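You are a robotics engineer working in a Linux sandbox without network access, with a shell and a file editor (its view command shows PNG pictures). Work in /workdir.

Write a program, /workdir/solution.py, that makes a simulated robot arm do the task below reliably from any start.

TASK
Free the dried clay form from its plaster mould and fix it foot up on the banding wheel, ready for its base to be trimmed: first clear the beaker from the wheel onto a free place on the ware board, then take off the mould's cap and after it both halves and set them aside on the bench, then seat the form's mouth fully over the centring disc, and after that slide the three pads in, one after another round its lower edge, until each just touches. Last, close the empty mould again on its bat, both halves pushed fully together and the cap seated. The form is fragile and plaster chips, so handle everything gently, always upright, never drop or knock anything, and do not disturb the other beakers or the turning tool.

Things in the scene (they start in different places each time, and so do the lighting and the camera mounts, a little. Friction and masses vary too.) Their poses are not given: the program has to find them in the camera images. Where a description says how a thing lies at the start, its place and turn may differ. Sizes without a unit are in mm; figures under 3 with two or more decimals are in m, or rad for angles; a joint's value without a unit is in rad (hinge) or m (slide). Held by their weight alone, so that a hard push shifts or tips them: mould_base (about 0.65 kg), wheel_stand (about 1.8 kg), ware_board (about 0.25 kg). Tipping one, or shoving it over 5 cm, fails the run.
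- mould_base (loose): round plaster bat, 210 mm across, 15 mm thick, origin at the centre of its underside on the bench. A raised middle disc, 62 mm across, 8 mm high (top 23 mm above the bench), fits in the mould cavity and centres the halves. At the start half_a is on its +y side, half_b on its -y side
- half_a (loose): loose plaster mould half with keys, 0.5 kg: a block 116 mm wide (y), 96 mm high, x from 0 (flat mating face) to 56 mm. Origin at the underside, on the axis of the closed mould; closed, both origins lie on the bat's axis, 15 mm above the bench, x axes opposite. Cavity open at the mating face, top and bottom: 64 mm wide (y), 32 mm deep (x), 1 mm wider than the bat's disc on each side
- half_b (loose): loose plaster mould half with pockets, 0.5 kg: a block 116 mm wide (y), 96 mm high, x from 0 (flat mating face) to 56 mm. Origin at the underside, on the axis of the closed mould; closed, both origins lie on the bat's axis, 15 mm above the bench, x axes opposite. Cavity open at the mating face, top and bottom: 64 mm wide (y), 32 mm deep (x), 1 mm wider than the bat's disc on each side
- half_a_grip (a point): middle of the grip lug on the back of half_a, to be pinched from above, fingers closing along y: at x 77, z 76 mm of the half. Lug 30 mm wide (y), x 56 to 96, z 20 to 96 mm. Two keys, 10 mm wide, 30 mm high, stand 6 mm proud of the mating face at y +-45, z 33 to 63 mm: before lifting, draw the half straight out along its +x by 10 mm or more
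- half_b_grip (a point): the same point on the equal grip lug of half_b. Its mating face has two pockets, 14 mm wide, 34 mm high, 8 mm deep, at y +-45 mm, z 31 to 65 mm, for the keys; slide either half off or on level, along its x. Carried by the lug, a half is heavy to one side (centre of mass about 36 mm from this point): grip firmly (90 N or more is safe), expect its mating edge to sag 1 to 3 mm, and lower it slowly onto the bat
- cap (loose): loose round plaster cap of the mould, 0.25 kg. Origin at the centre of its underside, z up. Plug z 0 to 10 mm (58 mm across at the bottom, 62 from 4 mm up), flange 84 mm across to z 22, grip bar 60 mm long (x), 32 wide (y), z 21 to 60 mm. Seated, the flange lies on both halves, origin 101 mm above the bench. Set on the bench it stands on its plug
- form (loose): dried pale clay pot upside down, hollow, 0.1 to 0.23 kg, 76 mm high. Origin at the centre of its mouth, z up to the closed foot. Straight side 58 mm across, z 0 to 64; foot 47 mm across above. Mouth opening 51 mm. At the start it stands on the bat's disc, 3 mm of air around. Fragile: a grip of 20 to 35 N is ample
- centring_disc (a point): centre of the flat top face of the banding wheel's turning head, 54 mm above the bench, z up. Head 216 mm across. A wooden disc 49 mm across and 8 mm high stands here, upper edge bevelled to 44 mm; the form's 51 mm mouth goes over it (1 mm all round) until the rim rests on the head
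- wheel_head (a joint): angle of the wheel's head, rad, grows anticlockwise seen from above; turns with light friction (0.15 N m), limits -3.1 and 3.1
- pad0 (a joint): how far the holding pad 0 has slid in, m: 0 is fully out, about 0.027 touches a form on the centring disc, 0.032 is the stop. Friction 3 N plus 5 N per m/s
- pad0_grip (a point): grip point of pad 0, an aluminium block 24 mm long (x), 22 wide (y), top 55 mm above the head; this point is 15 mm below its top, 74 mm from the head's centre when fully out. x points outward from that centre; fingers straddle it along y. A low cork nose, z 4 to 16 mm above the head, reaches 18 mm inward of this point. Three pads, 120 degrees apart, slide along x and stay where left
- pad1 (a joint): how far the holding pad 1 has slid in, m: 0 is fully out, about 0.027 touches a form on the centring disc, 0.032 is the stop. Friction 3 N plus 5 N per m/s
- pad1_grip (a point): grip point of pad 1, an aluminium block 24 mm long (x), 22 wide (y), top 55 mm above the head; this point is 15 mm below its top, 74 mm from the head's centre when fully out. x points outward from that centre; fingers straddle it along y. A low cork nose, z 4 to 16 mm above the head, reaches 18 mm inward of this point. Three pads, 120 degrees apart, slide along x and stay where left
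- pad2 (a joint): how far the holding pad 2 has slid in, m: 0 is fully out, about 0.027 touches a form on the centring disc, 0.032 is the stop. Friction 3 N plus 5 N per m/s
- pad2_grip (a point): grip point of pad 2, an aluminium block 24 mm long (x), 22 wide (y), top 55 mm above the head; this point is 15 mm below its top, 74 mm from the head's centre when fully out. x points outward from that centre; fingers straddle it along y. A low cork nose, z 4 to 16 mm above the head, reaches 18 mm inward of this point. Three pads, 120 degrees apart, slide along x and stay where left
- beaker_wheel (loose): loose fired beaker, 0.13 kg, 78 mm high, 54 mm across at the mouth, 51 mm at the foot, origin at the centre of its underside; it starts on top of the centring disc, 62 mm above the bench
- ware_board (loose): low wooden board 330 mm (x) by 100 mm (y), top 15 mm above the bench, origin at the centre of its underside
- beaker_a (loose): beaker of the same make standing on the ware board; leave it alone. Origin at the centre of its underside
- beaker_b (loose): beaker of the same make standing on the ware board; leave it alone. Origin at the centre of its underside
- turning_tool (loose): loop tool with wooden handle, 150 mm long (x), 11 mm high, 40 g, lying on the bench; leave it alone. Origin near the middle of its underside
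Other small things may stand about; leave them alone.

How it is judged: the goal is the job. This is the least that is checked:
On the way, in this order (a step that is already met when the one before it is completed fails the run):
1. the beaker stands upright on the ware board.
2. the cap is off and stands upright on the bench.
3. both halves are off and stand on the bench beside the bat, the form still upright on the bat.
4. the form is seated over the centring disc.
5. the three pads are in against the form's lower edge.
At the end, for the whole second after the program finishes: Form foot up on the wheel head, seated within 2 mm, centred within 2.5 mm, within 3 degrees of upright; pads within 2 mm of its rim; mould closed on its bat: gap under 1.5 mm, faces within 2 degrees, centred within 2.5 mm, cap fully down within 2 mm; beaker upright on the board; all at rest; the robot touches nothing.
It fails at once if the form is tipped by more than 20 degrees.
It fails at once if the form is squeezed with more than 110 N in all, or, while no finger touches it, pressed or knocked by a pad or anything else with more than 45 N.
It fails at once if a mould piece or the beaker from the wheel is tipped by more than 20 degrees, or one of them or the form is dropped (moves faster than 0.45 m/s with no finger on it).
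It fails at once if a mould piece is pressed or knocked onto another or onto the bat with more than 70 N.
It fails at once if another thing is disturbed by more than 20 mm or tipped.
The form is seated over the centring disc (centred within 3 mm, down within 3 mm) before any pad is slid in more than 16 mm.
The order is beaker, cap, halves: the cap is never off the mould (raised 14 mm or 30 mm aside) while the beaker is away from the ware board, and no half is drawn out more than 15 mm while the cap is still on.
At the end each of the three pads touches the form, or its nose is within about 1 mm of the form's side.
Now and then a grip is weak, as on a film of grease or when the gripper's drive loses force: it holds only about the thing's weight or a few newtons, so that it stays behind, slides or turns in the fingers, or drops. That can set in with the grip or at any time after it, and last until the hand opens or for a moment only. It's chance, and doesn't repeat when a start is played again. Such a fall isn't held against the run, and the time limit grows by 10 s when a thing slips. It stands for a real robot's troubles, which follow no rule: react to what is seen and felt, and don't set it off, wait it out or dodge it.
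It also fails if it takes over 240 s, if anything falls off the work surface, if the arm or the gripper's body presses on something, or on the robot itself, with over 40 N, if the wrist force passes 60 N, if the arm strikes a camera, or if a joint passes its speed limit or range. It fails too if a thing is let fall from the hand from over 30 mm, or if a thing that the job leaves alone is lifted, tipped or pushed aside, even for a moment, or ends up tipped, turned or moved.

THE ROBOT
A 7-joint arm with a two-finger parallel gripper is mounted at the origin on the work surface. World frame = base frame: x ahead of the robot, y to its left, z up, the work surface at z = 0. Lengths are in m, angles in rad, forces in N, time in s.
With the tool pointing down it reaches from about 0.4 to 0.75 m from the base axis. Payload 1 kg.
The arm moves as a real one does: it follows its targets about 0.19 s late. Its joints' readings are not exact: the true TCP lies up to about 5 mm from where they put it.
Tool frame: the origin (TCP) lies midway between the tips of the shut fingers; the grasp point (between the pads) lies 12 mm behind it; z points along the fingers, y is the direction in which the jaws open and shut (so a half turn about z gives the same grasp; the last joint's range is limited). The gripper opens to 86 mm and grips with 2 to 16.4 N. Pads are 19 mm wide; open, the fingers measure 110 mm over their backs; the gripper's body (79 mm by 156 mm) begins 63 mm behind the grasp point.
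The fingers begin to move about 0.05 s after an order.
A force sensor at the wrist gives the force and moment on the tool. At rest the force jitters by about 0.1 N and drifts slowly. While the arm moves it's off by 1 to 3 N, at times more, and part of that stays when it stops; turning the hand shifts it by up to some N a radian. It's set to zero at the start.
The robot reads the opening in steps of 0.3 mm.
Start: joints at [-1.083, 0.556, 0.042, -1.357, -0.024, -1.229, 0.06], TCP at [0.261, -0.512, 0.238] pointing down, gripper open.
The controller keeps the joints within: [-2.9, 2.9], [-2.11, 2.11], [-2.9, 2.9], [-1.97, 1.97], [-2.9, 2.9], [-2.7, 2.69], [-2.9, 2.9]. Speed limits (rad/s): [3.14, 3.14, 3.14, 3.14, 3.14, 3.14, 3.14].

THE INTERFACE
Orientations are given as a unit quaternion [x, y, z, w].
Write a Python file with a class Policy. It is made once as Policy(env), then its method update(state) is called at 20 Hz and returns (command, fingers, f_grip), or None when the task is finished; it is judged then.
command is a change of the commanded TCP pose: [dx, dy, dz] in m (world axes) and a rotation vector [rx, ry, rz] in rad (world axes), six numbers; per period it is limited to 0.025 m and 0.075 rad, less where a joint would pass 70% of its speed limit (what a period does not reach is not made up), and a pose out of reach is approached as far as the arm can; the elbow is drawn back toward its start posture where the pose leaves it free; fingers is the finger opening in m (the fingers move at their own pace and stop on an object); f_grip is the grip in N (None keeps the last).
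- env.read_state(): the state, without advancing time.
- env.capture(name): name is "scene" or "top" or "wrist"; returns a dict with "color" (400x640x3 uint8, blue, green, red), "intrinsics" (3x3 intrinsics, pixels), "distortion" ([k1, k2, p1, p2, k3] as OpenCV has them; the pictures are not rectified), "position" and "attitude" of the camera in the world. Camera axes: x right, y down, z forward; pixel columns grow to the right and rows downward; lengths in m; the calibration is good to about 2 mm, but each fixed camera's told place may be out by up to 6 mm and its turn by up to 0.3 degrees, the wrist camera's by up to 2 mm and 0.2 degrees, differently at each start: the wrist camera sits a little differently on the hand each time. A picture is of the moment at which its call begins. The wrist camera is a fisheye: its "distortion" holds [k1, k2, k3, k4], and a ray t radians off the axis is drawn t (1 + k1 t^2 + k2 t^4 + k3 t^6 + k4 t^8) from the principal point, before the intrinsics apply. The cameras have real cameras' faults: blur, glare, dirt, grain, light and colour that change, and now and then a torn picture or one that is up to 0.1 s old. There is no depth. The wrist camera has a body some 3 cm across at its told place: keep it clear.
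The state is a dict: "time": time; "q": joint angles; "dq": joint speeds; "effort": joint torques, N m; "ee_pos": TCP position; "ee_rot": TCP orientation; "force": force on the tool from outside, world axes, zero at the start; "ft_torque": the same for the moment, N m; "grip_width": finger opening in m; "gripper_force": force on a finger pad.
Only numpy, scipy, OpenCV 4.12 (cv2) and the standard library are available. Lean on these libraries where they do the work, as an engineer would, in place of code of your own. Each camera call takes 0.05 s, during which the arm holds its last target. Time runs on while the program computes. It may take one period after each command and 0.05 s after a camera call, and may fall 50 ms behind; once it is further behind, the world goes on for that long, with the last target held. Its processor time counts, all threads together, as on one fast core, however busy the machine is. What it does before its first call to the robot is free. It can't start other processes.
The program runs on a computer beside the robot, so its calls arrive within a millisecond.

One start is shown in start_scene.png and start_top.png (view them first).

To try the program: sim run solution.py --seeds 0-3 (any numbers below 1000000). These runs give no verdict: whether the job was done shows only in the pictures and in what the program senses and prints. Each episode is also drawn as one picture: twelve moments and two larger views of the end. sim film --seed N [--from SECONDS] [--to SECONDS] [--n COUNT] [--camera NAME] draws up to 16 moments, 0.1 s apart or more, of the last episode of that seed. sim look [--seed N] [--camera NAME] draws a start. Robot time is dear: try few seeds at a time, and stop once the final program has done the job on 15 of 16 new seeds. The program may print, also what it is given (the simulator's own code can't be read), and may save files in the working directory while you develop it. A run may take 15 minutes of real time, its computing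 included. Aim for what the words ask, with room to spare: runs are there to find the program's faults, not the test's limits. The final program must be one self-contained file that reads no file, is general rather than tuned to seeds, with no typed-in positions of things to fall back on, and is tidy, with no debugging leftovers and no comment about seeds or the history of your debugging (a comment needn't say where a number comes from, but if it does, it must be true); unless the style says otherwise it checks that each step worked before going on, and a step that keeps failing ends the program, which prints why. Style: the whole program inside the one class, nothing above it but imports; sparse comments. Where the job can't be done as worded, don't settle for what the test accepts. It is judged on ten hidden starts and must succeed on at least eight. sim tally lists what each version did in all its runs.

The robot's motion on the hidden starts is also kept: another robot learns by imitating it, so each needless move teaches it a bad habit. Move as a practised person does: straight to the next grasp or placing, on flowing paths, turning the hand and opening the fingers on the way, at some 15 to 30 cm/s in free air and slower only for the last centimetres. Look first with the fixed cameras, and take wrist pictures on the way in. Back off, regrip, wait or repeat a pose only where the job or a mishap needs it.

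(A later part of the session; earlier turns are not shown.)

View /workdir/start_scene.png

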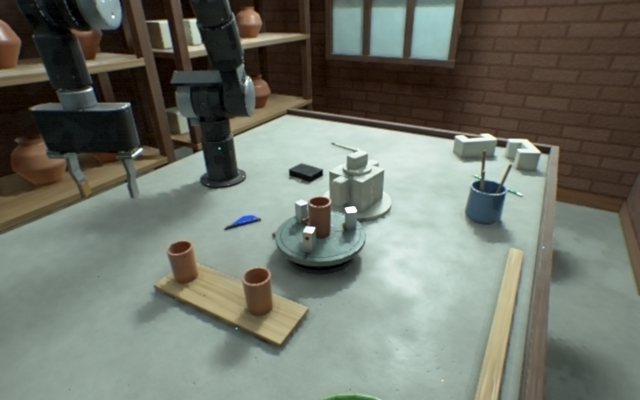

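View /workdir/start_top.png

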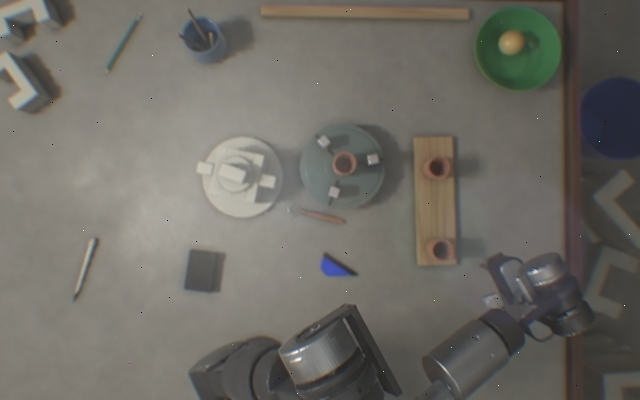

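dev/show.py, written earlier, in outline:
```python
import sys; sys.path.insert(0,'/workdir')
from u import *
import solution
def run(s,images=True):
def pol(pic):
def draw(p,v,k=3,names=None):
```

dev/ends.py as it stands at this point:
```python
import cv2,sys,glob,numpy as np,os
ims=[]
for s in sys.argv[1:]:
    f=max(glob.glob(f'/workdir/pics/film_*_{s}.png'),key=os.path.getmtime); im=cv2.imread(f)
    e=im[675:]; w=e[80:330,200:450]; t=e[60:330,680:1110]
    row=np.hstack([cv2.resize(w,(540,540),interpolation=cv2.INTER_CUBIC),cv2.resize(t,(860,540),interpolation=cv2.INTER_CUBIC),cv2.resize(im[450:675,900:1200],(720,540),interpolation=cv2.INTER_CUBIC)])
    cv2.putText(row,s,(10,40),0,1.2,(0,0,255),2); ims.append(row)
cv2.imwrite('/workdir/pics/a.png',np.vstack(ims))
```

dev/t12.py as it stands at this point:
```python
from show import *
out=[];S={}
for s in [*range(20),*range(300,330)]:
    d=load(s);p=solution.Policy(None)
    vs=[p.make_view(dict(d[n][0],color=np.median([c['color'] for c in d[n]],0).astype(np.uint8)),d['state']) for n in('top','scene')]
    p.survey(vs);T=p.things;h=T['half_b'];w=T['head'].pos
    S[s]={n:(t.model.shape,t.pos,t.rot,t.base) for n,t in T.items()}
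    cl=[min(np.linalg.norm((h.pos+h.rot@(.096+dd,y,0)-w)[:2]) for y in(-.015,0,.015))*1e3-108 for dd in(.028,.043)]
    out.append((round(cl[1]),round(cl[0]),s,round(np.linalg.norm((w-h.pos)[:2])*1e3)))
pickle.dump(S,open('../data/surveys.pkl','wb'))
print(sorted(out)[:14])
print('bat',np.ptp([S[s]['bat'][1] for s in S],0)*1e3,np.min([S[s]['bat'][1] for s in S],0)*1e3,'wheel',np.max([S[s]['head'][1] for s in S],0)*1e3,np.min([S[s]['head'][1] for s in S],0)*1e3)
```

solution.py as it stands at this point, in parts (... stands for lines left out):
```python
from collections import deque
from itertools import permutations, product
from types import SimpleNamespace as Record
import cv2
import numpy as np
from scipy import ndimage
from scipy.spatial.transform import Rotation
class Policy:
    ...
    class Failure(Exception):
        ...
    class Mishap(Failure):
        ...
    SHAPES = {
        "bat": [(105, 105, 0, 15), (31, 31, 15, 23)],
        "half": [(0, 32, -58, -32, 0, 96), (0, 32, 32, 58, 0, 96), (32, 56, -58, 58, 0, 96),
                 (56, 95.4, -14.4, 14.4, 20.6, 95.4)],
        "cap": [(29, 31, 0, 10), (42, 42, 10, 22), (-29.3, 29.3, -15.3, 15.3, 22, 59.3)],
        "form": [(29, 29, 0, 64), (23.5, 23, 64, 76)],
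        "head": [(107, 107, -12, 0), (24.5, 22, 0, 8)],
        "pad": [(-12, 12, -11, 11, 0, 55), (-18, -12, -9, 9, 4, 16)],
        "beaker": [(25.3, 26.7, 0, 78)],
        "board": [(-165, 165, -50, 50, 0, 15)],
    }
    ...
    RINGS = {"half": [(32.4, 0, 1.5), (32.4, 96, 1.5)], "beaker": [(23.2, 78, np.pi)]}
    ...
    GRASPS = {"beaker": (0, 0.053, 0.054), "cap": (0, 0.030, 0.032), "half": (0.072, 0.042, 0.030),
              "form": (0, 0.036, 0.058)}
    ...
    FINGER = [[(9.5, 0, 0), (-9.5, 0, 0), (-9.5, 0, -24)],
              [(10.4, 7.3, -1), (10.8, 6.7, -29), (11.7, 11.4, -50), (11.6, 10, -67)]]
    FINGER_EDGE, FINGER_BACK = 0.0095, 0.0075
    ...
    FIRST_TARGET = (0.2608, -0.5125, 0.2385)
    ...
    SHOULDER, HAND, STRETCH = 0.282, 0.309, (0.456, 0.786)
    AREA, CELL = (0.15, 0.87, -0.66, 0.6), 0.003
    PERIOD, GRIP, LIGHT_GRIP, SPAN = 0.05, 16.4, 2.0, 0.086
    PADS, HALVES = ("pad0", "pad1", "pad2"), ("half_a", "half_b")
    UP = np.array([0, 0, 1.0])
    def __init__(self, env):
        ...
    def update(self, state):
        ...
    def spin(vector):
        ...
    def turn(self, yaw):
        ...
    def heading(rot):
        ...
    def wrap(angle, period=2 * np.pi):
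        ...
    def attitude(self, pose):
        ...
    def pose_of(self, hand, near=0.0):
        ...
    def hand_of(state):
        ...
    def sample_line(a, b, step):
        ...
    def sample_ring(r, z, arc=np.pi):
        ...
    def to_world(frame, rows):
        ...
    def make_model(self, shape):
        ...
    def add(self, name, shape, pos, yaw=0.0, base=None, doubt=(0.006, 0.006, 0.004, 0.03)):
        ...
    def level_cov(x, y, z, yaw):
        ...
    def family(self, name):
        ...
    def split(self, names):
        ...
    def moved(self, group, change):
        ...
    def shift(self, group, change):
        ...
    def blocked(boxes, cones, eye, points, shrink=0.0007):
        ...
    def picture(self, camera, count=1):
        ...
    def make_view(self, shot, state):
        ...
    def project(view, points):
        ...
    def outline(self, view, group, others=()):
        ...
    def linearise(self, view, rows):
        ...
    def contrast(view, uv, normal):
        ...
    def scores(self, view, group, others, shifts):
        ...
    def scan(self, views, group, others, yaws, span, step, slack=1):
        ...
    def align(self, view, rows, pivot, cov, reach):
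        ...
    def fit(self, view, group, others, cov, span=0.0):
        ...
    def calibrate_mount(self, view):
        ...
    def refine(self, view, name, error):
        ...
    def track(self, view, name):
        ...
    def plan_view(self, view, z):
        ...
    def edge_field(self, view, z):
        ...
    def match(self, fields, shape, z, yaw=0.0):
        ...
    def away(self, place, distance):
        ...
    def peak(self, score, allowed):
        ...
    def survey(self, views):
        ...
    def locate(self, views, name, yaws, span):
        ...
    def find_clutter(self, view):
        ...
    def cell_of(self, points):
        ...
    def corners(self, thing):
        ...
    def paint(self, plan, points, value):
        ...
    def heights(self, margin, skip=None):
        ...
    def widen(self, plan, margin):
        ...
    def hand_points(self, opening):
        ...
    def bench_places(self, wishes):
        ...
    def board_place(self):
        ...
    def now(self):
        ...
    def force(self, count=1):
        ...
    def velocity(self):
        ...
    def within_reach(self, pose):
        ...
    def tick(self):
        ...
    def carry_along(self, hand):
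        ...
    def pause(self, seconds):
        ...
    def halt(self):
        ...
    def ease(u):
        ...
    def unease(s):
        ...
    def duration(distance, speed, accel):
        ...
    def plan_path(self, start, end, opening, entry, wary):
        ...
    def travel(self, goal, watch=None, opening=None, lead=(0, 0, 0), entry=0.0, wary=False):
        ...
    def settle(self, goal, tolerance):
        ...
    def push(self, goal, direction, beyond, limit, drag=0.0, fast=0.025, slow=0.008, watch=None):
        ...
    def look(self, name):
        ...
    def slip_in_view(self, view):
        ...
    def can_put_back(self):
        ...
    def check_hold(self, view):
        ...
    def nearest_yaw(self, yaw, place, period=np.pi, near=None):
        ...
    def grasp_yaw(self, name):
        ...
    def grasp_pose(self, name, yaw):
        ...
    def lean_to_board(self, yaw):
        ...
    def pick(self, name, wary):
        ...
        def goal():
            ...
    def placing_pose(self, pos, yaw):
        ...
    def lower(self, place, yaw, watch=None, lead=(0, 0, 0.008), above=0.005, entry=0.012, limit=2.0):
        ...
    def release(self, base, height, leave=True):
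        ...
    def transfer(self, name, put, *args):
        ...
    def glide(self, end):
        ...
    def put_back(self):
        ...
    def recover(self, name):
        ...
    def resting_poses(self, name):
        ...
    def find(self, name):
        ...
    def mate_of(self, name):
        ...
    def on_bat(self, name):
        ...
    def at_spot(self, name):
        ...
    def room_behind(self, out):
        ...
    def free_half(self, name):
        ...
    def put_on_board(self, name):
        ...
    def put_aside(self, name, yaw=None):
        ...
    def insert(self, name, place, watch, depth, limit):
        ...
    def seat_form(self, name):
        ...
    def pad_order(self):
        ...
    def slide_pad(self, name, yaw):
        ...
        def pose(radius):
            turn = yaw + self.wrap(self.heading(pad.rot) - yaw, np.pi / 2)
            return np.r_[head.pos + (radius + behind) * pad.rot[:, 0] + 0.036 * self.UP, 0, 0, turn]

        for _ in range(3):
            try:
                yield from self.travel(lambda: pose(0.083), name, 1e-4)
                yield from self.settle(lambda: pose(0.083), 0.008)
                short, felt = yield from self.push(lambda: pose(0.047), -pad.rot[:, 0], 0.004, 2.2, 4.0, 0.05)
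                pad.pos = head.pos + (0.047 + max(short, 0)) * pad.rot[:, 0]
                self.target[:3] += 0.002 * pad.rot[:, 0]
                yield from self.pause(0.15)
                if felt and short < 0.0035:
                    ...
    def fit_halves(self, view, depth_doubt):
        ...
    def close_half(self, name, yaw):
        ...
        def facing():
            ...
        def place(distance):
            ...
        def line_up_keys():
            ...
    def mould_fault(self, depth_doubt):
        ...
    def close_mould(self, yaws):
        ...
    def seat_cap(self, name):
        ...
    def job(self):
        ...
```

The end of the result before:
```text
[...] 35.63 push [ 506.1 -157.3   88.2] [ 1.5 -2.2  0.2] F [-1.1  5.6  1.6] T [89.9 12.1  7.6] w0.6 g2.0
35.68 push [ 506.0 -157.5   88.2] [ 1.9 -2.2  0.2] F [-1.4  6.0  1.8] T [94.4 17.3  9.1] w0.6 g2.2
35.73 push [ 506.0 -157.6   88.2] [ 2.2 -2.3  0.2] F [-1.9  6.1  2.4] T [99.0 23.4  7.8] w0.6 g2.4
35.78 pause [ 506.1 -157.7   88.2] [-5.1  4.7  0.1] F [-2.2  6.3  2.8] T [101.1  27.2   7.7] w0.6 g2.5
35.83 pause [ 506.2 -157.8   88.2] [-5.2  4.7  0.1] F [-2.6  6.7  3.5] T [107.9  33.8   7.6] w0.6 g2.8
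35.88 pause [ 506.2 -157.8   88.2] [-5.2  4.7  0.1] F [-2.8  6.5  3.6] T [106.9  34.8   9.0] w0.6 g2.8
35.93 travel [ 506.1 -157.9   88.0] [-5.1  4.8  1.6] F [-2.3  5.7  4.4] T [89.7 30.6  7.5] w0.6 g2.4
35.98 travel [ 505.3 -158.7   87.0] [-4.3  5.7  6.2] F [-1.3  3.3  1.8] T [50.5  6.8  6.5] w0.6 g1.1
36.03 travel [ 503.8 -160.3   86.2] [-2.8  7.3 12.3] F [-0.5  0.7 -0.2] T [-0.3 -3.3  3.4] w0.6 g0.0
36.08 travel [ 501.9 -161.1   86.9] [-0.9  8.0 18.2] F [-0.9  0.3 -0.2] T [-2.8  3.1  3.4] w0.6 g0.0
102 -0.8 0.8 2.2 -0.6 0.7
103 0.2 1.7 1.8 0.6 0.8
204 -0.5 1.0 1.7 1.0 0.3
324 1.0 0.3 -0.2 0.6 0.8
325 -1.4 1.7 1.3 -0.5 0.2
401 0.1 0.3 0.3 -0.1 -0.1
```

```bash
cd /workdir && sed -i 's/if felt and short < 0.0035:/if felt and short < 0.005:/' solution.py && grep -n "felt and short" solution.py && cd dev && cat > t14.py <<'E'
from show import *
S=pickle.load(open('../data/surveys.pkl','rb'))
rows=[]
for s,T in S.items():
    p=solution.Policy(None)
    for n,(sh,pos,rot,base) in T.items(): p.add(n,sh,pos,p.heading(rot),base)
    b=p.things['board'];w=b.pos+b.rot@p.board_place();h=p.things['head'].pos
    B=[w,p.things['beaker_a'].pos,p.things['beaker_b'].pos]
    worst=min(np.linalg.norm((x-h)[:2]) for x in B)-.027-.115
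    act=min(np.linalg.norm((x-h-.105*p.things[n].rot[:,0])[:2]) for x in B for n in p.PADS)-.027-.014
    p.target=np.r_[0,0,0,0,0,-1.0994]
    y=p.grasp_yaw('beaker'); p.target[5]=y; yc=p.grasp_yaw('cap'); p.target[5]=yc; ya=p.grasp_yaw('half_a')
    rows.append((round(worst*1e3),round(act*1e3),round(y,2),round(yc,2),round(ya,2),round(np.linalg.norm(p.lean_to_board(y)),2),s))
r=np.array(rows);np.set_printoptions(precision=2);print(r.min(0),r.max(0))
E
OPENBLAS_NUM_THREADS=1 python3 t14.py
```

```text
1125:                if felt and short < 0.005:
[23.00 29.00 -0.67 -2.09 -1.81  0.00  0.00] [162.00 199.00  -0.52  -1.18  -1.33   0.18 329.00]
```

```bash
cd /workdir && md5sum solution.py && sim run solution.py --seeds 500-503 | grep -v "printed:\|drawn" | sed 's/(forces smoothed.*limit)//' && python3 dev/ends.py 500 501 502 503; sim tally | tail -1
```

View /workdir/pics/a.png

```text
35256bd960c302187acc7817b0a36e34  solution.py
seed 500: ran (65.38 s, 0.72 s of it while the program computed)
  peaks : {'wrist_N': 6.55, 'joint_speed': 0.36}
    Done.
seed 501: ran (66.5 s, 0.8 s of it while the program computed)
  peaks : {'wrist_N': 6.7, 'joint_speed': 0.38}
    Done.
seed 502: ran (67.32 s, 0.57 s of it while the program computed)
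  peaks : {'wrist_N': 11.67, 'joint_speed': 0.38}
    Done.
seed 503: ran (71.69 s, 0.94 s of it while the program computed)
  peaks : {'wrist_N': 6.48, 'joint_speed': 0.32}
    Mishap: half_a is slipping
    Done.
4 run
version 24, solution.py as it stands: 4 runs, on seeds 500-503; peak wrist force 12 N, highest fall 0 mm, largest shift of a thing to be left alone 0 mm
```

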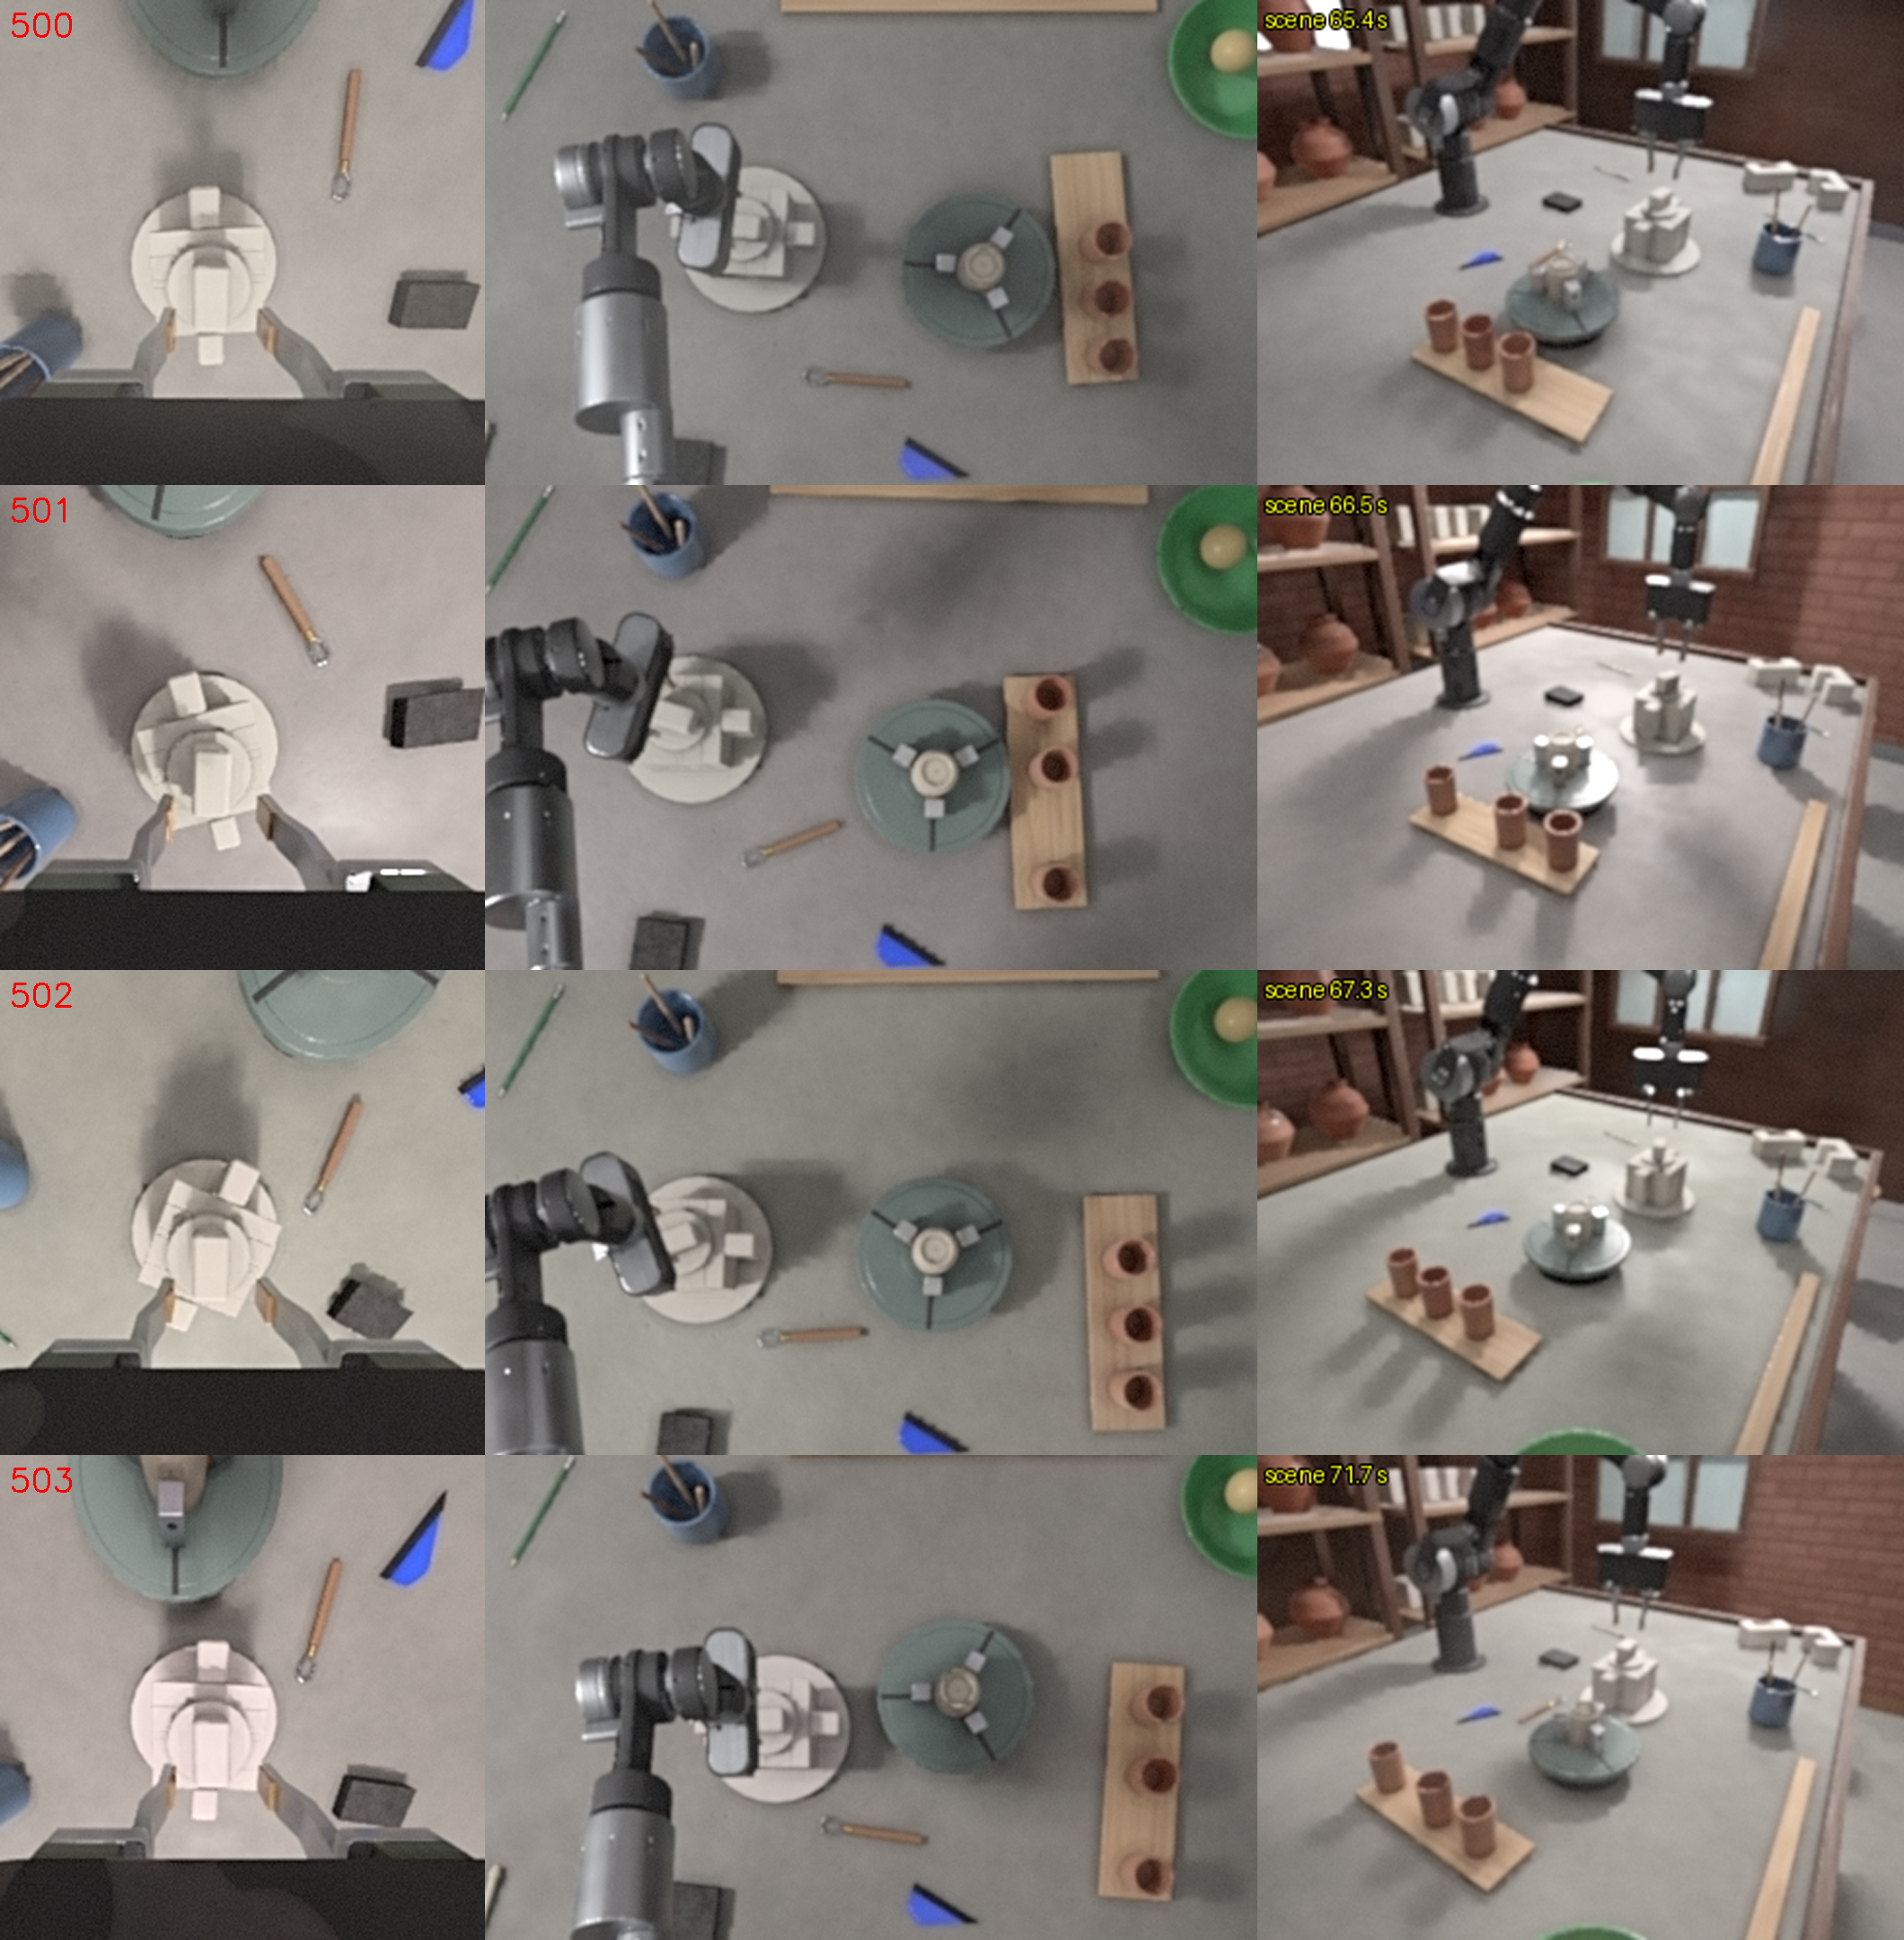

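```bash
cd /workdir && sim run solution.py --seeds 504-507 | grep -v "printed:\|drawn" | sed 's/(forces smoothed.*limit)//' && python3 dev/ends.py 504 505 506 507; sim tally | tail -1
```

View /workdir/pics/a.png

```text
seed 504: ran (71.42 s, 2.07 s of it while the program computed)
  peaks : {'wrist_N': 8.42, 'joint_speed': 0.34}
    Mishap: half_a is slipping
    Done.
seed 505: ran (73.31 s, 1.01 s of it while the program computed)
  peaks : {'wrist_N': 7.1, 'joint_speed': 0.41}
    Mishap: half_a is slipping
    Done.
seed 506: ran (73.1 s, 1.35 s of it while the program computed)
  peaks : {'wrist_N': 9.53, 'joint_speed': 0.33}
    Mishap: half_b is slipping
    Stopped: the seam of the mould cannot be made out
seed 507: ran (65.88 s, 0.73 s of it while the program computed)
  peaks : {'wrist_N': 6.67, 'joint_speed': 0.39}
    Done.
4 run
version 24, solution.py as it stands: 8 runs, on seeds 500-507; peak wrist force 12 N, highest fall 0 mm, largest shift of a thing to be left alone 0 mm
```

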